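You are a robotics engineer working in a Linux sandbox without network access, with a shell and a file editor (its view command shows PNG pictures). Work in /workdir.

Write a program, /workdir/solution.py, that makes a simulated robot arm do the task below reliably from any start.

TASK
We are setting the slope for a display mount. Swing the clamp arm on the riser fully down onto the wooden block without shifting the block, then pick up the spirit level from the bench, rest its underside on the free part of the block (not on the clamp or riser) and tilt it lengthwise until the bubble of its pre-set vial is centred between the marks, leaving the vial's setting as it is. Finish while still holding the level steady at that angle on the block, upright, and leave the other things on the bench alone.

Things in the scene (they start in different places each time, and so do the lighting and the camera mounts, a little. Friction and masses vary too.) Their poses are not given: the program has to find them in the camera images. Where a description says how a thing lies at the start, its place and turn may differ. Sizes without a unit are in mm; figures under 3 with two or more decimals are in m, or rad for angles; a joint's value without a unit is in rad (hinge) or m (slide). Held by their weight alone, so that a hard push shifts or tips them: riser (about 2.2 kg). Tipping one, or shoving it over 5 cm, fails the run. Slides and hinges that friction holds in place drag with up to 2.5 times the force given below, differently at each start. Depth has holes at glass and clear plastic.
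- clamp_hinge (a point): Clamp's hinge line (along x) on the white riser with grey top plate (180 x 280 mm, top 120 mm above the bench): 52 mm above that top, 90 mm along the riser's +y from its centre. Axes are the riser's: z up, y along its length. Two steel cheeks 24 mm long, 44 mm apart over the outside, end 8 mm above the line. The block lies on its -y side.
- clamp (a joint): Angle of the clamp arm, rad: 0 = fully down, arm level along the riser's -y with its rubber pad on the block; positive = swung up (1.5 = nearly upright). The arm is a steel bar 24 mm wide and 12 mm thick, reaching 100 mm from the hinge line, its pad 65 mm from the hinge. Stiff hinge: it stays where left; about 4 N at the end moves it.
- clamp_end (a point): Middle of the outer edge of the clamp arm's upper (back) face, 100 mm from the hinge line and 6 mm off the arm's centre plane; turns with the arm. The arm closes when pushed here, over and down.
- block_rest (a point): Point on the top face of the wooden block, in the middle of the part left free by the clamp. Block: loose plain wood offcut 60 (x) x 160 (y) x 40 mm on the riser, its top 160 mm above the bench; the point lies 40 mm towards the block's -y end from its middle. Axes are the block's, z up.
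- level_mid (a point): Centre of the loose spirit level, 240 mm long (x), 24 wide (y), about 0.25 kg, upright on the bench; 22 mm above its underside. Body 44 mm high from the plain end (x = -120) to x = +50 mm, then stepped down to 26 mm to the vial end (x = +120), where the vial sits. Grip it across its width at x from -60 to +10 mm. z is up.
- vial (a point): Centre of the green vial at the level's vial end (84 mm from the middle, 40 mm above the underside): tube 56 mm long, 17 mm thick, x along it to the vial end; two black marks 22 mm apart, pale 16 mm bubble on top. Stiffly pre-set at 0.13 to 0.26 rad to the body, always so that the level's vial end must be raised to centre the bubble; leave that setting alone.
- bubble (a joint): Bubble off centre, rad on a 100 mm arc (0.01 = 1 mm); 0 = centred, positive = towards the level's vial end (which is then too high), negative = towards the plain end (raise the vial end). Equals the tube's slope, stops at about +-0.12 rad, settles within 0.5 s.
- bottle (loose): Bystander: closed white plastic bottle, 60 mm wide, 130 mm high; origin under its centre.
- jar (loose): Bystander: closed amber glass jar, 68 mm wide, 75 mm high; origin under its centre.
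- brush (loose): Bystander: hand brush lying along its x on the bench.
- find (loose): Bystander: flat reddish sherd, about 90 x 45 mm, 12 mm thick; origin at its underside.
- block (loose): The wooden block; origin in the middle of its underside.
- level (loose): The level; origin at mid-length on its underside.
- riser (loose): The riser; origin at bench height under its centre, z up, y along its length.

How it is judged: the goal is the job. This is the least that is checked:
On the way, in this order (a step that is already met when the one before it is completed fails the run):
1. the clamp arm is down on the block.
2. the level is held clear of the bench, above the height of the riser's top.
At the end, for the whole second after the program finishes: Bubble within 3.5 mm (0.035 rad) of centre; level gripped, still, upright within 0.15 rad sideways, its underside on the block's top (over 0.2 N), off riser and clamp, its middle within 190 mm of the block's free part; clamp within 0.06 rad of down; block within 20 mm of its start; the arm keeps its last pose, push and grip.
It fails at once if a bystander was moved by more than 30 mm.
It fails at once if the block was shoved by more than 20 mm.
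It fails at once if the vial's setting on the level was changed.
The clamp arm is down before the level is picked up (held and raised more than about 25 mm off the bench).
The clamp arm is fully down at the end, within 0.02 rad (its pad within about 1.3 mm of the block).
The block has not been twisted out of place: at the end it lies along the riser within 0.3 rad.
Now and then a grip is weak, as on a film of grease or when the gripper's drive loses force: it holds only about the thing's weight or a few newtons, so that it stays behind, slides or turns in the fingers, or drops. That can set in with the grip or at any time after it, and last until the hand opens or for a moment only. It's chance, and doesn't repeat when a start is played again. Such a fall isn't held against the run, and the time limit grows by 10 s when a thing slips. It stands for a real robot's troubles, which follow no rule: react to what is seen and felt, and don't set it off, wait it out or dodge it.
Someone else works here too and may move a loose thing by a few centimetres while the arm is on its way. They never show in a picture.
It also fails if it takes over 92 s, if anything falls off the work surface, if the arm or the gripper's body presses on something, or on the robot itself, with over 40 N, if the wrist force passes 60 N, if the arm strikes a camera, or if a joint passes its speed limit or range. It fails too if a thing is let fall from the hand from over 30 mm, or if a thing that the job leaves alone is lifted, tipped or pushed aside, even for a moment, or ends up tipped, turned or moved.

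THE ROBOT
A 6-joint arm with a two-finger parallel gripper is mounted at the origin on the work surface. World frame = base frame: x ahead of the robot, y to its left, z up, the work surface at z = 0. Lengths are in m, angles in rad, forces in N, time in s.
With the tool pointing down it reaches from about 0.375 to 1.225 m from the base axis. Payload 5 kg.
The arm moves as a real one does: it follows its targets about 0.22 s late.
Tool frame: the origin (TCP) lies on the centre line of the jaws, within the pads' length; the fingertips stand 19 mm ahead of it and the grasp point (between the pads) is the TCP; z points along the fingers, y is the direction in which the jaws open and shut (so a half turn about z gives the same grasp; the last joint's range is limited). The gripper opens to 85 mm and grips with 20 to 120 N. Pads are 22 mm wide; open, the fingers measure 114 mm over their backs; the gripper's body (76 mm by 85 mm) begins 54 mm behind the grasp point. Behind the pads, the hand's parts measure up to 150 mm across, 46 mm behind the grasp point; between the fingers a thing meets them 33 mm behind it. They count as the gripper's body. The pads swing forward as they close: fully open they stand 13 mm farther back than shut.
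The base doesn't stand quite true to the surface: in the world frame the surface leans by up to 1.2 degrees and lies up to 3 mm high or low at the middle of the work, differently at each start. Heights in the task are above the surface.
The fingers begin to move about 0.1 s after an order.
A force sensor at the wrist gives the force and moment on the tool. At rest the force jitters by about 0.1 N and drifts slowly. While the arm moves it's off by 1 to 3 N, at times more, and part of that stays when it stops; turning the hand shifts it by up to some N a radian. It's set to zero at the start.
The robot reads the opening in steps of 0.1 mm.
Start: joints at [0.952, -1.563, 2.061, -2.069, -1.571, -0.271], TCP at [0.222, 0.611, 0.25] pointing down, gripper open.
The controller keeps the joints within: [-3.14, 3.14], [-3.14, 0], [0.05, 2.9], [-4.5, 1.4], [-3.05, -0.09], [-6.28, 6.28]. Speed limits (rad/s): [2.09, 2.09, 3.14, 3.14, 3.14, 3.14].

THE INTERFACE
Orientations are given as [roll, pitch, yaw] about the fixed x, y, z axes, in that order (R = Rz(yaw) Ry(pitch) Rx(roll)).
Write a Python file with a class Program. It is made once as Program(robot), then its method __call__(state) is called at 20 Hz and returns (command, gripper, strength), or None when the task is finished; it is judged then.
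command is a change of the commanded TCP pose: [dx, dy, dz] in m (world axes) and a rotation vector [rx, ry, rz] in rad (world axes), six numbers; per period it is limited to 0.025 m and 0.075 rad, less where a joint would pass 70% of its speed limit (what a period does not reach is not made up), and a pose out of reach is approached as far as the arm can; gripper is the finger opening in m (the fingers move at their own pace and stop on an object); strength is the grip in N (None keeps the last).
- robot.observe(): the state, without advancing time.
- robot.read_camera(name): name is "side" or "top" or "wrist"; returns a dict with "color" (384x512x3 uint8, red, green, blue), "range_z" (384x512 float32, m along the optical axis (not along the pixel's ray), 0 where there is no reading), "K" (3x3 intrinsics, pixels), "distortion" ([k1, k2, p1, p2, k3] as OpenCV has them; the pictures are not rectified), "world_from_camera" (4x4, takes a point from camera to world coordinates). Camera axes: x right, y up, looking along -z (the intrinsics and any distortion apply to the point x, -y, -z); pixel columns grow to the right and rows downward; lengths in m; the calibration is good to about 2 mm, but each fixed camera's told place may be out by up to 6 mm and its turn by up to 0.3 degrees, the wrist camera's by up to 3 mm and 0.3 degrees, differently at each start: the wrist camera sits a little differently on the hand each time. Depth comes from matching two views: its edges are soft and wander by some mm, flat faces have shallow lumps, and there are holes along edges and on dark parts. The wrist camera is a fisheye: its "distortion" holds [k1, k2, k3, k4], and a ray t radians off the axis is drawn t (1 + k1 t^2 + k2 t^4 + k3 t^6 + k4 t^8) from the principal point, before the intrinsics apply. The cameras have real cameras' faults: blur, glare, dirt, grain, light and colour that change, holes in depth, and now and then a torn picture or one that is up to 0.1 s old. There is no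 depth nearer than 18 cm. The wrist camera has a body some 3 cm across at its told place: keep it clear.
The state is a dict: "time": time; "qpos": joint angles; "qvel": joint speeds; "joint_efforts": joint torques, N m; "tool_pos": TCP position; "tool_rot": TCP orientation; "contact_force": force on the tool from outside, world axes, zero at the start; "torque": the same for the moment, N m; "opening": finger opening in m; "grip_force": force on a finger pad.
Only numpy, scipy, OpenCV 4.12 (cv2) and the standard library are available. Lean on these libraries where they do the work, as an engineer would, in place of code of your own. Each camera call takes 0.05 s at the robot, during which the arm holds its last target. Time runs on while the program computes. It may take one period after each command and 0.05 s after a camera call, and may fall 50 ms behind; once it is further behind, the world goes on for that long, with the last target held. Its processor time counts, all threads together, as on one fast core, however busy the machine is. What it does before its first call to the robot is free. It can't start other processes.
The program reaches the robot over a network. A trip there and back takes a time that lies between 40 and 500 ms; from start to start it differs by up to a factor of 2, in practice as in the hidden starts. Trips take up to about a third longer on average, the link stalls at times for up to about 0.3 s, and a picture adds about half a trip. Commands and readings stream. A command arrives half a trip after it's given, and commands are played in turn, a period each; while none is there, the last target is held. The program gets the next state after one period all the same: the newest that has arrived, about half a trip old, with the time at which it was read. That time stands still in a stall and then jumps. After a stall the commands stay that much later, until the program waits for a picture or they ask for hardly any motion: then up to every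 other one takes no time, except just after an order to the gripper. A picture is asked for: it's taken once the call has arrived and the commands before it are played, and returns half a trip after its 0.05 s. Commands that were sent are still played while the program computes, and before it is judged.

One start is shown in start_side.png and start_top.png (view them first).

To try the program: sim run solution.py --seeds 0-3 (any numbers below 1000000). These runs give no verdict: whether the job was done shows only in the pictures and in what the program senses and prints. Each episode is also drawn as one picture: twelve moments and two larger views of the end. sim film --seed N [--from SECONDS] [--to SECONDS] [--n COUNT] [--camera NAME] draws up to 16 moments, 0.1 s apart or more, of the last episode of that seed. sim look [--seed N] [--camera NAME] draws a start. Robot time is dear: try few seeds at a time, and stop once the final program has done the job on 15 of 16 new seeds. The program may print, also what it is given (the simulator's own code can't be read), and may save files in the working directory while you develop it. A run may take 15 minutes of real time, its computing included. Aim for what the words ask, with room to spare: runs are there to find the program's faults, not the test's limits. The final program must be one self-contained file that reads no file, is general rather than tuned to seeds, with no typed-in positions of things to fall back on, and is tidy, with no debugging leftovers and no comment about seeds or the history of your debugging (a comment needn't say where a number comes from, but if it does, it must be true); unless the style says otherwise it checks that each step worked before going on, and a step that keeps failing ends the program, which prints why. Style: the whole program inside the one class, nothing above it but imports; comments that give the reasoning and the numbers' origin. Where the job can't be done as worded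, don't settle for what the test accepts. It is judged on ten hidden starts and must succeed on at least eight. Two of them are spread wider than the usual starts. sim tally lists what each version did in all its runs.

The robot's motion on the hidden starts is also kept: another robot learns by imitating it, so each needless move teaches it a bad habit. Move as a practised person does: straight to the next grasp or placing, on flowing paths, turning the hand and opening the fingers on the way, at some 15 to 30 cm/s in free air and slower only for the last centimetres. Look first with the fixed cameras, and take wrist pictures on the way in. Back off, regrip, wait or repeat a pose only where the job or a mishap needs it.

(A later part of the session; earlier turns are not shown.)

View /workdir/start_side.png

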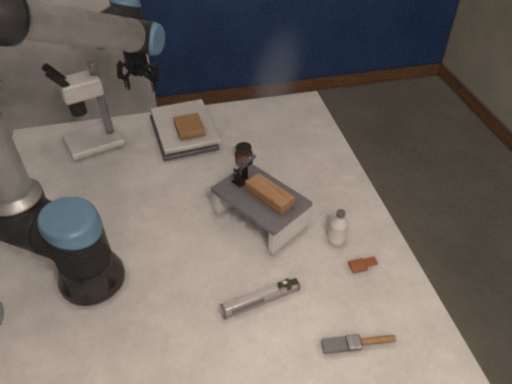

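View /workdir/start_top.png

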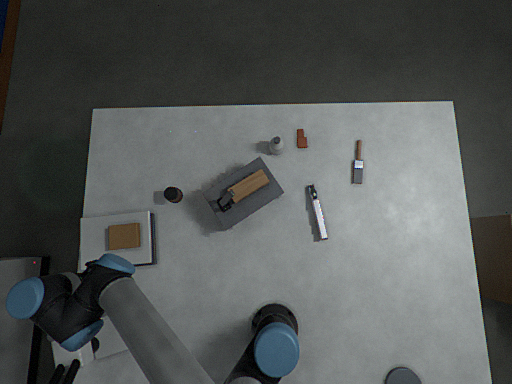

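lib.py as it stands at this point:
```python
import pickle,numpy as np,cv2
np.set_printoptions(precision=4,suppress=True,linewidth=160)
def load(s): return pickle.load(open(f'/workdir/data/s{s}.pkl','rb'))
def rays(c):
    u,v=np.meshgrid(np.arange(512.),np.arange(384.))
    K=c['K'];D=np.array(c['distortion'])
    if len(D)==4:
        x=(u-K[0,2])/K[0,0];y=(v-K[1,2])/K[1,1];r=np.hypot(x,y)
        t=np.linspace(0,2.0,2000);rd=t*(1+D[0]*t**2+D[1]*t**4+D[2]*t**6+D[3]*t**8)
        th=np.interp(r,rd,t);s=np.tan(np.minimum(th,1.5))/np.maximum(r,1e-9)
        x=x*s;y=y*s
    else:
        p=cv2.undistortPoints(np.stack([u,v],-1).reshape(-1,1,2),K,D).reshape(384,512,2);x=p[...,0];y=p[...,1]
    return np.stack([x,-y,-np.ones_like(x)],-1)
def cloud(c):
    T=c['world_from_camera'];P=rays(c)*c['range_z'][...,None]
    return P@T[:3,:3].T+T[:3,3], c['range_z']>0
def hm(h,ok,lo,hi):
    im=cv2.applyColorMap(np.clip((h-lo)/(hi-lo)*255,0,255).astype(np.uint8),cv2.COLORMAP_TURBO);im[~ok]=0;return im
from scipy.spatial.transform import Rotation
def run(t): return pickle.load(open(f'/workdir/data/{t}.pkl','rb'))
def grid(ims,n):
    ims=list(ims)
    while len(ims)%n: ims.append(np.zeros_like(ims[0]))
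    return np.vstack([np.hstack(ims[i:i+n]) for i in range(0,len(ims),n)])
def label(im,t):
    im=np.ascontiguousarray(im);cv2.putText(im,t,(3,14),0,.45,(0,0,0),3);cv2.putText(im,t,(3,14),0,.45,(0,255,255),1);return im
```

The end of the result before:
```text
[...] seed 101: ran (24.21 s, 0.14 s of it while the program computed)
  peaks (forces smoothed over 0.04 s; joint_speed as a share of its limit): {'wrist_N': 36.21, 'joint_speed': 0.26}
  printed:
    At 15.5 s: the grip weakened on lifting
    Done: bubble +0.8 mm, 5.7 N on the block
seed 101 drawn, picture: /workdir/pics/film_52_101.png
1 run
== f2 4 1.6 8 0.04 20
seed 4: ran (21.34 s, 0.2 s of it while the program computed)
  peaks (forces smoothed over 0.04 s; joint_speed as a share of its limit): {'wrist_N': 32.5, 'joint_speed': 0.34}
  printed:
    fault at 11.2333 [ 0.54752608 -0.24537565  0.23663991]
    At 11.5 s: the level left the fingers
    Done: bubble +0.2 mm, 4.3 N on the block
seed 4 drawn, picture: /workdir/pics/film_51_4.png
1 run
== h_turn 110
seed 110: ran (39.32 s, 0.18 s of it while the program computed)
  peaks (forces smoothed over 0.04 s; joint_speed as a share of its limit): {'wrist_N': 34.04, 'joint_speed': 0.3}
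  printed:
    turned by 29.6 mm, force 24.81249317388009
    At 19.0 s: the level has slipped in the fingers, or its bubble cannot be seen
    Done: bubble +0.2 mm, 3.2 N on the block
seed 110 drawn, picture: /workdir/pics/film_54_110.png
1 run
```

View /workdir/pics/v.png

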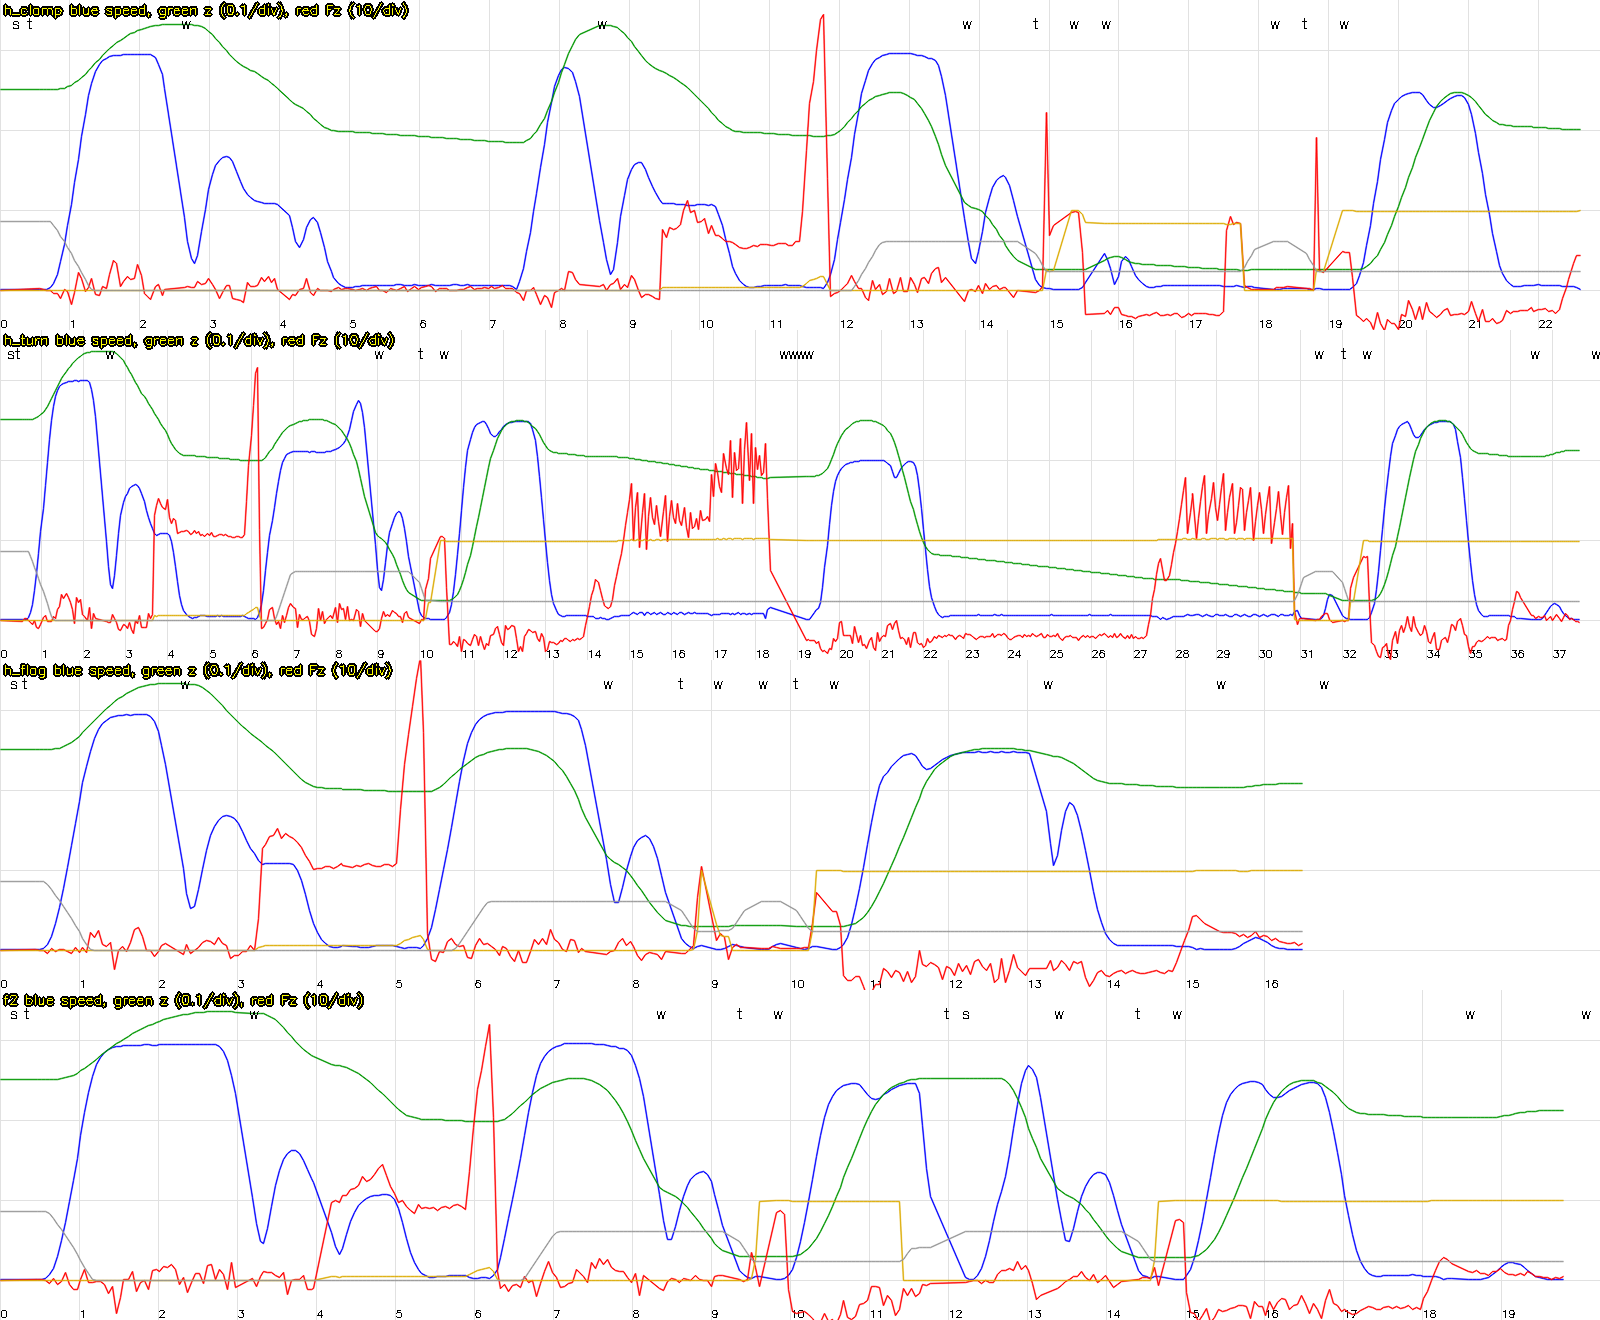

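```bash
cd /workdir; cat > chk.py <<'E'
from lib import *
import solution,sys
class R:
    def read_camera(s,n): return s.c
    def observe(s): return s.st
r=R()
for t in sys.argv[1:]:
    L=run(t);A=L['attrs'];P=solution.Program(r);P.lean=A['lean'];P.origin=A['origin'];o=[]
    for r.c,r.st in [(c,st) for n,c,st in L['pics'] if n=='top'][:2]:
        v=P.scan('top');P.riser=P.find_riser(v,A['riser']);o.append((P.riser,None if P.riser is None else P.find_block(v,P.riser),P.riser is not None and P.clamp_angle(v,-1)))
    d=lambda i:None if o[1][i] is None else ((o[1][i]-o[0][i])*[1e3,1e3,1]).round(2)
    print(t,'riser',d(0),'block',d(1),'clamp %.2f -> %.2f'%(o[0][2],o[1][2]))
E
python3 chk.py $(for s in $(seq 100 111); do echo d_$s; done) b_4 b_11 b_3 b_9; sim film --seed 109 --from 3 --to 16 --n 16 --camera side; cat solution.py
```

```text
d_100 riser [1.12 2.95 0.01] block [ 1.21 -0.15 -0.02] clamp 1.10 -> 0.03
d_101 riser [ 0.76 -0.14  0.01] block [-1.22  2.93  0.05] clamp 1.25 -> -0.03
d_102 riser [-0.1   3.35 -0.  ] block [0.32 3.69 0.01] clamp -1.00 -> -0.00
d_103 riser [-0.54 -0.03  0.  ] block [-0.29  2.08 -0.01] clamp 1.16 -> 0.02
d_104 riser [-1.08  2.67  0.  ] block [ 0.3   0.58 -0.01] clamp 1.16 -> 0.01
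d_105 riser [-1.29 -0.73  0.02] block [-0.09 -2.2   0.02] clamp 1.09 -> 0.00
d_106 riser [-2.54  1.25 -0.03] block [-0.75  0.39  0.02] clamp 0.92 -> -0.03
d_107 riser [ 0.85 -0.19 -0.03] block [ 2.16 -0.4  -0.02] clamp 0.86 -> -0.01
d_108 riser [ 0.7   1.68 -0.01] block [ 0.17  2.48 -0.01] clamp 1.06 -> -0.00
d_109 riser [ 1.25 -0.18 -0.  ] block [-0.41 -0.49 -0.02] clamp 1.06 -> -0.02
d_110 riser [-0.64  0.05  0.  ] block [-1.98  0.26  0.02] clamp 0.79 -> -0.02
d_111 riser [-2.    2.63  0.01] block [0.07 3.14 0.02] clamp 0.94 -> 0.00
b_4 riser [-0.67 -0.2  -0.01] block [-0.08  0.31 -0.05] clamp 1.21 -> 0.04
b_11 riser [ 0.25  1.37 -0.  ] block [-0.44 -0.36 -0.01] clamp -1.00 -> 0.03
b_3 riser [ 1.78  0.86 -0.  ] block [-0.74  3.28 -0.  ] clamp 1.18 -> 0.04
b_9 riser [-0.55  0.42 -0.01] block [ 0.25 -0.49 -0.01] clamp 0.76 -> 0.02
picture: /workdir/pics/part_0_109.png
from collections import deque
from types import SimpleNamespace

import cv2
import numpy as np
from scipy import ndimage, optimize
from scipy.interpolate import BSpline
from scipy.spatial.transform import Rotation
from scipy.special import expit


class Program:
    """Close the clamp, pick up the level, rest its plain end on the block and centre the bubble.

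    The job is one generator that yields a hand pose per period. A pose is
    [x, y, z, yaw, tilt, roll] in the bench frame (z = height above the leaning surface), with the
    fingers pointing down at tilt 0; tilt raises the hand's +x side, which carries the camera.
    Things that lie flat are "frames" [x, y, yaw].
    """

    class Stop(Exception):
        """The job cannot go on."""

    class Mishap(Exception):
        """A step went wrong and can be tried again."""

    PERIOD = 0.05

    # Sizes from the task.
    RISER_HALF, RISER_TOP = np.array([0.090, 0.140]), 0.120
    BLOCK_HALF, BLOCK_TOP, REST_Y = np.array([0.030, 0.080]), 0.160, -0.040
    HINGE_Y, HINGE_Z, BAR_HALF = 0.090, 0.172, 0.006
    LEVEL_HALF, LEVEL_TOP, STEP_X = np.array([0.120, 0.012]), 0.044, 0.050
    VIAL_X, VIAL_Z, VIAL_RADIUS, VIAL_SLOPE = 0.084, 0.040, 0.008, 0.195  # slope: mid of its range
    FINGERTIP = 0.019

    # The level is held at its middle, where it balances and the camera hangs over the vial, with
    # the fingertips 6 mm off the bench.
    GRIP_Z = 0.025
    GRIP, LIGHT_GRIP = 100.0, 20.0
    OPEN = 0.060  # 18 mm of play on each side, yet narrow enough between neighbours
    LOOK_Z = 0.100  # as late a look as still gives depth, which needs 18 cm to the camera
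    CRUISE_Z = 0.250  # the level's underside then passes 45 mm over the closed clamp
    FIRST_TILT = 0.15  # for any setting of 0.13 to 0.26 the bubble is then off its stops
    REST_FORCE = 4.0  # well above the sensor's drift, and far too little to shift the block

    def __init__(self, robot):
        self.robot = robot
        self.rays = {}
        self.lean, self.origin = Rotation.identity(), np.zeros(3)
        self.opening, self.strength = 0.085, 40.0
        self.upward_forces = deque(maxlen=5)
        self.state = self.sent = self.pose = None
        self.speed = 0.0
        self.job = self.run()

    def __call__(self, state):
        self.sense(state)
        if self.sent is None:
            self.sent = np.array(state["tool_pos"]), Rotation.from_euler("xyz", state["tool_rot"])
        try:
            pose = np.array(next(self.job), float)
        except StopIteration:
            return None
        except self.Stop as reason:
            print("Stopped:", reason)
            return None
        self.speed = np.linalg.norm(pose[:3] - self.pose[:3]) / self.PERIOD
        self.pose = pose
        place = self.lean.apply(pose[:3]) + self.origin
        turn = self.lean * Rotation.from_euler("xyz", [np.pi + pose[5], -pose[4], pose[3]])
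        step = place - self.sent[0]
        step /= max(1.0, np.linalg.norm(step) / 0.02)  # what the robot clipped would be lost
        command = np.r_[step, (turn * self.sent[1].inv()).as_rotvec()]
        self.sent = self.sent[0] + step, turn
        return command, self.opening, self.strength

    # ------------------------------------------------------------------ the job

    def run(self):
        self.survey()
        yield from self.close_clamp()
        get_ready = self.reach_level
        for _ in range(6):
            try:
                yield from get_ready()
                yield from self.grip_level()
                yield from self.carry_level()
                yield from self.centre_bubble()
                return
            except self.Mishap as mishap:
                self.report(mishap)
                get_ready = self.put_back if self.holding() else self.search_level
        raise self.Stop("the level could not be brought to rest on the block in six tries")

    def survey(self):
        """Find the bench's lean and the things on it with the fixed cameras."""
        side = self.scan("side")
        self.set_bench(side.plane[:2], np.zeros(2))
        for _ in range(4):
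            top = self.scan("top")
            self.riser = self.find_riser(top)
            if self.riser is not None:
                self.block, self.level = self.find_block(top, self.riser), self.find_level(top)
                if self.block is not None and self.level is not None:
                    break
        else:
            raise self.Stop("the riser, the block and the level were not all found")
        self.riser_from_top = self.riser
        self.clamp = self.clamp_angle(top, np.pi / 2)
        # The top view gives what is left of the side view's lean; half of that is their mean.
        # For height the base is the better witness: 3 mm at the work, against 6 mm and more.
        self.set_bench(side.plane[:2] + top.plane[:2] / 2, (self.riser[:2] + self.level[:2]) / 2)

    def on_clamp(self, angle, radius):
        """The pose that puts the shut fingertips' leading edge on the clamp arm's back."""
        y = self.HINGE_Y - radius * np.cos(angle) + self.BAR_HALF * np.sin(angle)
        z = self.HINGE_Z + radius * np.sin(angle) + self.BAR_HALF * np.cos(angle)
        finger = 0.0075  # about one fingertip's thickness
        return self.hand_over(self.riser, 0, y + finger, z + self.FINGERTIP)

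    def before_clamp(self):
        """The pose behind and above the clamp from which the wrist camera sees the riser."""
        return self.hand_over(self.riser, -0.02, self.HINGE_Y + 0.05, 0.335)

    def close_clamp(self):
        """Push the arm over and down with the shut fingers, until it is felt to stop."""
        self.opening = 0.0
        for attempt in range(3):
            look = self.before_clamp()
            via = self.pose.copy() if attempt else 0.6 * self.pose + 0.4 * look
            via[2] = look[2] + 0.015
            yield from self.path([via, look], 0.30, end=0.08)
            self.refine_riser()
            free = self.steady_force()
            # The arc starts 2 cm behind the arm and ends 4 mm short of down. It spirals inwards,
            # so that the fingers' friction holds the riser down instead of tipping it.
            arc = [self.on_clamp(angle, radius) for angle, radius in
                   zip(np.linspace(self.clamp + 0.25, 0.05, 9), np.linspace(0.092, 0.080, 9))]
            down = self.on_clamp(0.0, 0.080)[2]
            try:
                yield from self.follow(self.path(arc, [0.18] + [0.11] * 8, end=0.01))
                yield from self.catch_up()
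                # The stiffest hinge takes 13 N at this radius, so 19 N is the pad on the block.
                # Fingers that missed the arm would find the block only 18 mm further down.
                stopped = yield from self.press(free + 19.0, down - 0.008)
                if stopped and self.height() < down + 0.008:
                    self.raise_bench(self.height() - down)  # a touch is truer than any picture
                    return
            except self.Mishap as mishap:
                self.report(mishap)
        raise self.Stop("the clamp arm was not felt to come down on the block in three tries")

    def refine_riser(self):
        """Improve on the fixed cameras, which may be a centimetre out, from close by."""
        view = self.scan("wrist")
        riser = self.find_riser(view, self.riser)
        if riser is not None:
            self.move_riser(riser)
            self.clamp = self.clamp_angle(view, self.clamp)
            # The camera's height and the base's are each good to 3 mm: meet half way.
            self.raise_bench(np.clip(view.plane @ [*riser[:2], 1] / 2, -0.003, 0.003))

    def over_level(self, height):
        return self.hand_over(self.level, 0, 0, height)

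    def arch(self, goal):
        """Way points up, over everything on the bench, and down to the goal."""
        if np.hypot(*(goal - self.pose)[:2]) < 0.04 and abs(goal[3] - self.pose[3]) < 0.3:
            return [goal]
        up, over = self.pose.copy(), goal.copy()
        up[2], over[2] = max(up[2], self.CRUISE_Z), max(over[2], self.CRUISE_Z)
        # A way point half way up keeps the path upright until it is clear of the neighbours.
        rise = [(self.pose + up) / 2] if self.pose[2] < self.BLOCK_TOP else []
        sink = [(over + goal) / 2] if goal[2] < self.LOOK_Z else []
        return [*rise, up, over, *sink, goal]

    def reach_level(self):
        """Bring the open fingers around the level, with a last look in case it was moved."""
        for _ in range(3):
            path = self.path(self.arch(self.over_level(self.LOOK_Z)), 0.30, end=0.08)
            yield from path[:8]  # the fingers open only once they are off the clamp
            self.opening = self.OPEN
            yield from self.follow(path[8:])
            expected = self.level
            self.spot_level()
            # The descent can take up a shift of some centimetres; more needs a new approach.
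            if np.hypot(*(self.level - expected)[:2]) < 0.045:
                beside = abs(self.to_local(self.riser, self.level)) - self.RISER_HALF
                if np.linalg.norm(beside.clip(0)) < 0.055:  # less than half the hand's width
                    raise self.Stop("the level lies too close to the riser for the hand")
                way = [self.over_level(0.085), self.over_level(self.GRIP_Z)]
                yield from self.follow(self.path(way, 0.15))
                return
        raise self.Mishap("the level was never where it was last seen")

    def grip_level(self):
        """Shut the fingers, and note how the vial lies in the hand."""
        yield from self.wait(0.1)  # the fingers answer 0.1 s sooner than the arm arrives
        # The pads swing forward as they shut and would slam the level on the bench: touch it
        # lightly first, then squeeze.
        self.opening, self.strength, self.tube = 0.0, self.LIGHT_GRIP, None
        self.unladen = self.steady_force()
        yield self.pose
        self.recheck_riser()  # while the fingers close
        yield from self.wait(1.0, until=self.holding)
        if not self.holding():
            raise self.Mishap("the fingers did not shut on the level's width")
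        self.strength, self.softened = self.GRIP, False
        yield from self.wait(0.1)
        for _ in range(3):
            view = self.picture("wrist")
            # The arm is at rest, so this picture tells where the camera sits on the hand.
            hand = (self.lean.inv() * Rotation.from_euler("xyz", self.state["tool_rot"])).inv()
            self.mount = hand.apply(view.eye - self.place()), hand.as_matrix() @ view.axes
            # From here the green measures 44 to 48 mm. Flat on the bench the bubble must lie at
            # its stop, which proves the reading.
            tube, bubble = self.read_vial(view, (0.041, 0.052))
            if bubble is not None and abs(bubble + 0.12) < 0.025:
                break
        else:
            raise self.Mishap("the vial cannot be read")
        self.tube = tube
        yield from self.wait(0.6, until=self.firm)
        if not self.firm():
            raise self.Mishap("the grip is weak")

    def recheck_riser(self):
        """Follow the riser if the top camera sees it further off than its 3 mm of scatter."""
        riser = self.find_riser(self.scan("top"), self.riser_from_top)
        if riser is not None and np.hypot(*(riser - self.riser_from_top)[:2]) > 0.012:
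            self.move_riser(self.riser + riser - self.riser_from_top)
            self.riser_from_top = riser

    def move_riser(self, riser):
        """Take a new frame for the riser; the block goes with it."""
        self.block = np.r_[self.from_local(riser, *self.to_local(self.riser, self.block)),
                           self.block[2] + riser[2] - self.riser[2]]
        self.riser = riser

    def on_block(self, tilt, gap):
        """The pose that holds the plain end's lower edge a gap above the block's free part."""
        reach = self.LEVEL_HALF[0] - self.tube.centre
        out = reach * np.cos(tilt) - self.GRIP_Z * np.sin(tilt)
        up = reach * np.sin(tilt) + self.GRIP_Z * np.cos(tilt)
        return np.r_[self.from_local(self.rest, out, 0), self.BLOCK_TOP + up + gap,
                     self.rest[2], tilt, 0]

    def carry_level(self):
        """Carry the level, tilting it on the way, until its plain end rests on the block."""
        # The level may point up to 100 degrees either way from the block's free end without
        # coming near the clamp. Take the least turn that keeps the hand well within reach.
        spot = self.from_local(self.block, 0, self.REST_Y)
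        yaws = self.near_yaw(self.block[2] - np.pi / 2 + np.linspace(-1.75, 1.75, 71))
        radii = np.hypot(*self.from_local([*spot, yaws], self.LEVEL_HALF[0], 0))
        self.rest = np.r_[spot, yaws[np.argmin(abs(yaws - self.pose[3]) + 10 * (radii < 0.43))]]

        path = self.path(self.arch(self.on_block(self.FIRST_TILT, 0.004)), 0.25, end=0.005)
        lifted = np.argmax(path[:, 2] > self.GRIP_Z + 0.08)
        sinking = np.flatnonzero(path[:, 2] > path[-1, 2] + 0.03)[-1]
        for pose in self.follow(path[:lifted], laden=True):
            if not self.firm():
                raise self.Mishap("the grip weakened on lifting")
            yield pose
        yield from self.follow(path[lifted:sinking], laden=True)
        if self.softened:
            self.read_bubble()  # raises if the level has slipped, before it can strike the block
        yield from self.follow(path[sinking:], laden=True)
        yield from self.catch_up()
        self.free = self.steady_force()
        if self.free > self.unladen + 4.0:  # the level's weight should make it 2.5 N less
< truncated lines 289-489 >
...* self.PERIOD, pose[2])
            yield pose
        return False

    # ------------------------------------------------------------------ seeing

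    @staticmethod
    def to_local(frame, points):
        c, s = np.cos(frame[2]), np.sin(frame[2])
        return (points[..., :2] - frame[:2]) @ np.array([[c, -s], [s, c]])

    @staticmethod
    def from_local(frame, x, y):
        c, s = np.cos(frame[2]), np.sin(frame[2])
        return np.array([frame[0] + c * x - s * y, frame[1] + s * x + c * y])

    def picture(self, name):
        """A picture with the camera's place and its OpenCV axes in the bench frame."""
        shot = self.robot.read_camera(name)
        self.sense(self.robot.observe())
        pose, back = shot["world_from_camera"], self.lean.inv()
        return SimpleNamespace(
            fisheye=name == "wrist", color=shot["color"], depth=shot["range_z"], K=shot["K"],
            lens=np.array(shot["distortion"], float), eye=back.apply(pose[:3, 3] - self.origin),
            axes=back.as_matrix() @ pose[:3, :3] * [1, -1, -1])

    def scan(self, name):
        """A picture with its points, levelled on the bench as this picture sees it.

        The levelling takes out the camera's errors in height and tilt.
        """
        view = self.picture(name)
        if name not in self.rays:
            rows, columns = np.indices(view.depth.shape, float)
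            pixels = np.dstack([columns, rows]).reshape(-1, 1, 2)
            flat = (cv2.fisheye if view.fisheye else cv2).undistortPoints(pixels, view.K, view.lens)
            self.rays[name] = np.c_[flat[:, 0], np.ones(len(flat))]
        known = np.flatnonzero(view.depth)
        points = self.rays[name][known] * view.depth.ravel()[known, None] @ view.axes.T + view.eye
        x, y, z = points.T
        # Only what is ahead of the base and within reach, from the bench to the clamp's top.
        points = points[(x > 0.15) & (x * x + y * y < 1.1 ** 2) & (z > -0.05) & (z < 0.3)]
        few = points[::1 + len(points) // 4000]
        terms, miss = np.c_[few[:, :2], np.ones(len(few))], few[:, 2]
        for band in (0.03, 0.015, 0.008, 0.008):
            near = abs(miss) < band
            view.plane = np.linalg.lstsq(terms[near], few[near, 2], rcond=None)[0]
            miss = few[:, 2] - terms @ view.plane
        points[:, 2] -= points[:, :2] @ view.plane[:2] + view.plane[2]
        view.eye[2] -= view.eye[:2] @ view.plane[:2] + view.plane[2]
        view.axes[2] -= view.plane[:2] @ view.axes[:2]
        view.points = points
        return view

    @staticmethod
    def colours(view, places):
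        """Paleness (red and blue) and green at a grid of places."""
        local = ((places - view.eye) @ np.linalg.inv(view.axes).T).reshape(-1, 1, 3)
        if view.fisheye:
            flat = local[..., :2] / np.maximum(local[..., 2:], 1e-3)
            pixels = cv2.fisheye.distortPoints(flat, view.K, view.lens)
        else:
            pixels = cv2.projectPoints(local, np.zeros(3), np.zeros(3), view.K, view.lens)[0]
        pixels = pixels.reshape(*places.shape[:2], 2).astype(np.float32)
        patch = cv2.remap(view.color, pixels, None, cv2.INTER_LINEAR,
                          borderMode=cv2.BORDER_REPLICATE)
        # The added 20 keeps the grain of dark parts from swamping ratios.
        red, green, blue = (patch.astype(np.float32) + 20).transpose(2, 0, 1)
        return np.sqrt(red * blue), green

    @staticmethod
    def section(view, points, height, slack):
        """Where each ray crosses a height, and whether it ends there (+1) or goes on (-1)."""
        along = np.minimum(1, (view.eye[2] - height) / (view.eye[2] - points[:, 2]))
        xy = view.eye[:2] + (points[:, :2] - view.eye[:2]) * along[:, None]
        return xy, np.where(points[:, 2] > height - slack, 1.0, -1.0)

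    def cover(self, frame, xy, half):
        """1 inside a rectangle and 0 outside, with edges as soft as those of the depth."""
        return expit((half - abs(self.to_local(frame, xy))) / 0.003).prod(axis=-1)

    def find_rectangle(self, xy, solid, half, yaws, cell, least):
        """The frame of a solid rectangle with a free rim, or None. A perfect one scores 1."""
        if len(xy) < 100:
            return None
        corner = xy.min(axis=0)
        index = ((xy - corner) / cell).astype(int)
        shape = index.max(axis=0) + 1
        votes = np.bincount(np.ravel_multi_index(index.T, shape), solid, shape.prod())
        votes = np.sign(votes).reshape(shape).astype(np.float32)
        rim = 0.02
        size = int((np.hypot(*half) + rim) / cell)
        grid = (np.indices((2 * size + 1,) * 2).transpose(1, 2, 0) - size) * cell
        frame = None
        for yaw in yaws:
            outside = (abs(self.to_local([0, 0, yaw], grid)) - half).max(axis=-1)
            inner, outer = outside < 0, (outside >= 0) & (outside < rim)
            kernel = (inner / inner.sum() - outer / outer.sum()).astype(np.float32) / 2
            scores = cv2.filter2D(votes, -1, kernel, borderType=cv2.BORDER_CONSTANT)
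            _, score, _, (j, i) = cv2.minMaxLoc(scores)
            if score > least:
                least, frame = score, np.r_[corner + (np.array([i, j]) + 0.5) * cell, yaw]
        if frame is None:
            return None
        edge = np.flatnonzero(abs((abs(self.to_local(frame, xy)) - half).max(axis=1)) < rim)
        edge = edge[::1 + len(edge) // 2500]
        xy, solid = xy[edge], solid[edge]
        return optimize.least_squares(lambda f: 2 * self.cover(f, xy, half) - 1 - solid, frame,
                                      x_scale=[0.01, 0.01, 0.1], ftol=1e-3, max_nfev=12).x

    def find_riser(self, view, near=None):
        """The riser's top plate, anywhere or near a known frame."""
        points, yaws = view.points, np.arange(0, np.pi, 0.1)
        if near is not None:
            points = points[(abs(self.to_local(near, points)) < self.RISER_HALF + 0.12).all(axis=1)]
            yaws = near[2] + np.linspace(-0.3, 0.3, 7)
        riser = self.find_rectangle(*self.section(view, points, self.RISER_TOP, 0.02),
                                    self.RISER_HALF, yaws, 0.01, 0.55)
        if riser is not None and near is None:  # the clamp stands on the +y half
            local = self.to_local(riser, points)
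            tall = (points[:, 2] > self.HINGE_Z) & (abs(local) < self.RISER_HALF).all(axis=1)
            if local[tall, 1].sum() < 0:
                riser[2] -= np.pi
        return riser

    def clamp_angle(self, view, otherwise):
        """The arm's angle from its back. Stray depth lies below it, hence the upper quartile."""
        x, y = self.to_local(self.riser, view.points).T
        out, up = self.HINGE_Y - y, view.points[:, 2] - self.HINGE_Z
        radius = np.hypot(out, up)
        arm = (abs(x) < 0.02) & (up > 0) & (radius > 0.045) & (radius < 0.11)
        if arm.sum() < 20:
            return otherwise
        return np.percentile(np.arctan2(up[arm], out[arm]) - self.BAR_HALF / radius[arm], 75)

    def find_block(self, view, riser):
        """The block, from the part of it that the clamp does not blur."""
        local = self.to_local(riser, view.points)
        points = view.points[(abs(local) < self.RISER_HALF).all(axis=1) & (local[:, 1] < 0.02)
                             & (view.points[:, 2] < self.HINGE_Z)]
        return self.find_rectangle(*self.section(view, points, self.BLOCK_TOP, 0.017),
                                   self.BLOCK_HALF, riser[2] + np.linspace(-0.2, 0.2, 5),
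                                   0.005, 0.45)

    def find_level(self, view):
        """The level in a fixed view: a ridge of its size, darker at the vial's end."""
        off_riser = (abs(self.to_local(self.riser, view.points)) > self.RISER_HALF + 0.01).any(axis=1)
        points = view.points[off_riser & (view.points[:, 2] < self.LEVEL_TOP + 0.02)]
        level = self.find_rectangle(*self.section(view, points, self.LEVEL_TOP, self.LEVEL_TOP / 2),
                                    self.LEVEL_HALF, np.arange(0, np.pi, 0.1), 0.007, 0.55)
        if level is not None:
            x, y = np.meshgrid(self.VIAL_X + np.linspace(-0.025, 0.025, 20),
                               np.linspace(-self.VIAL_RADIUS, self.VIAL_RADIUS, 5))
            ends = [np.dstack([*self.from_local(level, end * x, y), np.full_like(x, self.LEVEL_TOP)])
                    for end in (1, -1)]
            ahead, behind = (np.percentile(self.colours(view, end)[0], 30) for end in ends)
            if ahead > behind:
                level[2] -= np.pi
        return level

    def find_vial(self, view):
        """The vial's place on the bench, within 7 cm of where it is expected, or None.

        A smudge on the lens can wash out the green, so the pattern is mainly one of shade: a dark
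        bar on a lighter ground, with the pale bubble at its stop 12 mm towards the plain end.
        """
        cell = 0.001
        y, x = np.meshgrid(np.arange(-90, 91) * cell, self.VIAL_X + np.arange(-110, 111) * cell)
        places = np.dstack([*self.from_local(self.level, x, y),
                            np.full_like(x, self.VIAL_Z + 0.75 * self.VIAL_RADIUS)])
        pale, green = self.colours(view, places)
        y, x = np.meshgrid(np.arange(-18, 19), np.arange(-40, 41))
        pattern = np.where((abs(x) < 32) & (abs(y) < 11), 0.0, 0.6).astype(np.float32)
        pattern[np.hypot((x + 12) / 7, y / 5) < 1] = 1.5
        scores = cv2.matchTemplate(np.log(pale * pale / green), cv2.GaussianBlur(pattern, (0, 0), 1.5),
                                   cv2.TM_CCOEFF_NORMED)
        _, score, _, (j, i) = cv2.minMaxLoc(scores)
        return places[i + 40, j + 18, :2] if score > 0.55 else None  # the vial scores about 0.8

    def spot_level(self):
        """Update the level's frame from the wrist: its place by the vial, its yaw by the body."""
        for _ in range(3):
            view = self.scan("wrist")
            vial = self.find_vial(view)
            if vial is not None:
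                break
        else:
            under = (abs(self.to_local(self.level, view.points)) < self.LEVEL_HALF).all(axis=1)
            heights = view.points[under, 2]
            if np.sum(abs(heights - 2 * self.LEVEL_HALF[1]) < 0.006) > 0.5 * len(heights):
                raise self.Stop("the level lies on its side, and this program cannot stand it up")
            raise self.Mishap("the wrist camera does not find the vial")
        half = np.array([(self.LEVEL_HALF[0] + self.STEP_X) / 2, self.LEVEL_HALF[1]])

        def body(yaw):
            return np.r_[self.from_local([*vial, yaw], self.STEP_X - half[0] - self.VIAL_X, 0), yaw]

        near = (abs(self.to_local(body(self.level[2]), view.points)) < [0.12, 0.09]).all(axis=1)
        points = view.points[near & (view.points[:, 2] < self.LEVEL_TOP + 0.015)]
        xy, solid = self.section(view, points, self.LEVEL_TOP, 0.011)
        yaws = self.level[2] + np.linspace(-0.3, 0.3, 41)
        scores = [self.cover(body(yaw), xy, half) @ solid for yaw in yaws]
        # The body scores some 500 pixels; if glare has left few with depth, keep the known yaw.
        yaw = yaws[np.argmax(scores)] if max(scores) > 100 else self.level[2]
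        self.level = np.r_[self.from_local([*vial, yaw], -self.VIAL_X, 0), yaw]

    @staticmethod
    def outline(image):
        """An image's slopes, under a root so that no single bright edge outweighs a whole shape."""
        slopes = np.dstack([ndimage.gaussian_filter(image, 2, order) for order in ((1, 0), (0, 1))])
        return slopes / np.sqrt(np.linalg.norm(slopes, axis=2, keepdims=True) + 1e-6)

    def read_vial(self, view, lengths, tube=None):
        """The gripped vial's tube (measured, unless given) and its bubble in rad (None if unseen).

        The picture is resampled along the top of the tube. The marks are too thin to show in every
        light, but they lie evenly between the end caps, so the green's middle stands in for theirs.
        """
        view.eye, view.axes = self.mount
        cell = 0.0004
        x = np.arange(-125, 126) * cell
        across, along = np.meshgrid(np.arange(-50, 51) * cell, x)
        c, s = np.cos(self.VIAL_SLOPE), np.sin(self.VIAL_SLOPE)
        pale, green = self.colours(view, np.dstack([
            self.VIAL_X + along * c + self.VIAL_RADIUS * s, across,
            self.GRIP_Z - self.VIAL_Z + along * s - self.VIAL_RADIUS * c]))
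        # The fingers centre the tube to within 4 mm. Under the root, neither a tinted bright bench
        # nor the dark end caps pass for green.
        hue = np.sqrt(green) - np.sqrt(pale)
        axis = 40 + ndimage.uniform_filter1d(hue.mean(axis=0), 35)[40:-40].argmax()

        if tube is None:  # its ends are the best rise and fall of green a tube's length apart
            slope = ndimage.gaussian_filter1d(hue[:, axis - 12:axis + 13].mean(axis=1), 2.5, order=1)
            scores, apart = np.outer(slope.clip(0), (-slope).clip(0)), x - x[:, None]
            scores[(apart < lengths[0]) | (apart > lengths[1])] = -1
            rise, fall = np.unravel_index(scores.argmax(), scores.shape)
            tube = SimpleNamespace(centre=(x[rise] + x[fall]) / 2, length=x[fall] - x[rise])

        # In pictures the bubble is an oval 0.31 of the green's length long and 0.23 wide. With
        # half the green's excess taken off, the black marks look much like the tube around them.
        oval = np.hypot(along[100:151, 30:71] / 0.155, across[100:151, 30:71] / 0.115) < tube.length
        white = (1.5 * pale - 0.5 * green)[:, axis - 25:axis + 26]
        scores = cv2.matchTemplate(self.outline(white), self.outline(oval.astype(np.float32)),
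                                   cv2.TM_CCORR_NORMED).max(axis=1)
        offsets = x[25:-25] - tube.centre
        scores[abs(offsets) > 0.32 * tube.length] = 0
        if scores.max() < 0.5:  # a bubble scores 0.65 to 0.9
            return tube, None
        # Measured by tilting from stop to stop: the green is 0.475 rad of the bubble's travel long.
        return tube, offsets[scores.argmax()] / tube.length * 0.475

    def read_bubble(self):
        """The bubble's offset in rad, from a picture that shows the level still as gripped."""
        gripped = self.tube
        for _ in range(3):
            view = self.picture("wrist")
            self.check_hand(laden=True)
            tube, bubble = self.read_vial(view, (0.8 * gripped.length, 1.2 * gripped.length))
            # Light changes the tube's length by up to 4%; 8% is 8 mm nearer or further.
            if abs(tube.length / gripped.length - 1) > 0.08 or abs(tube.centre - gripped.centre) > 0.003:
                # If the grip has never given, the fault is in the picture.
                bubble = None if self.softened else self.read_vial(view, None, gripped)[1]
            if bubble is not None:
                return bubble
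        raise self.Mishap("the level has slipped in the fingers, or its bubble cannot be seen")
```

View /workdir/pics/part_0_109.png

```bash
cd /workdir; cat > sc.py <<'E'
from lib import *
import solution,glob,time
class R:
    def read_camera(s,n): return s.c
    def observe(s): return s.st
r=R();S={}
mm=cv2.minMaxLoc;rec=[]
def spy(a): o=mm(a);rec.append(o[1]);return o
cv2.minMaxLoc=spy
def note(k): S.setdefault(k,[]).append((round(max(rec),2),t));rec.clear()
P=solution.Program(r)
for f in sorted(glob.glob('data/[bdg]_*.pkl')):
    t=f[5:-4];L=run(t);A=L['attrs'];P.lean=A['lean'];P.origin=A['origin']
    r.c,r.st=[(c,st) for n,c,st in L['pics'] if n=='top'][0];v=P.scan('top');P.riser=P.find_riser(v);note('riser');P.find_block(v,P.riser);note('block');P.find_level(v);note('level')
    r.c,r.st=[(c,st) for n,c,st in L['pics'] if n=='wrist' and st['opening']<.01][0];v=P.scan('wrist');P.find_riser(v,P.riser);note('wriser');S.setdefault('wclamp',[]).append((round(P.clamp_angle(v,-1),2),t))
    r.c,r.st=[(c,st) for n,c,st in L['pics'] if n=='wrist' and .05<st['opening']<.07][0];P.level=A['level'];P.find_vial(P.scan('wrist'));note('vial')
for k,v in S.items(): print(k,[(float(a),b) for a,b in sorted(v)[:4]],max(v)[0])
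E
python3 sc.py
```

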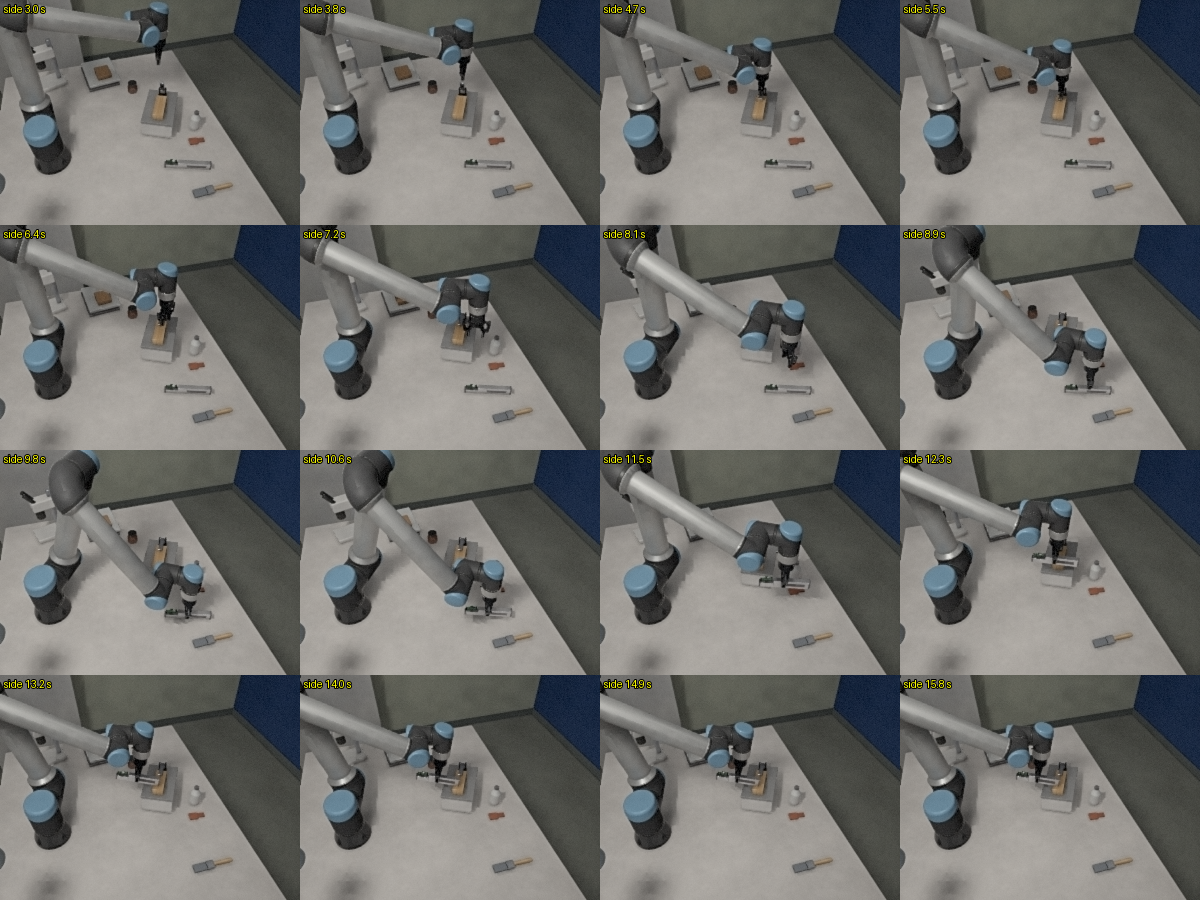

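```text
riser [(0.8, 'b_6'), (0.87, 'b_1'), (0.87, 'b_10'), (0.87, 'b_2')] 0.93
block [(0.61, 'b_9'), (0.62, 'b_7'), (0.64, 'b_2'), (0.64, 'd_110')] 0.7
level [(0.71, 'd_110'), (0.72, 'b_6'), (0.74, 'd_105'), (0.74, 'd_108')] 0.84
wriser [(0.73, 'b_0'), (0.73, 'b_11'), (0.75, 'd_103'), (0.75, 'd_104')] 0.87
wclamp [(0.78, 'b_9'), (0.79, 'd_110'), (0.81, 'b_5'), (0.88, 'b_8')] 1.26
vial [(0.7, 'd_104'), (0.7, 'd_106'), (0.73, 'd_110'), (0.74, 'd_101')] 0.86
```

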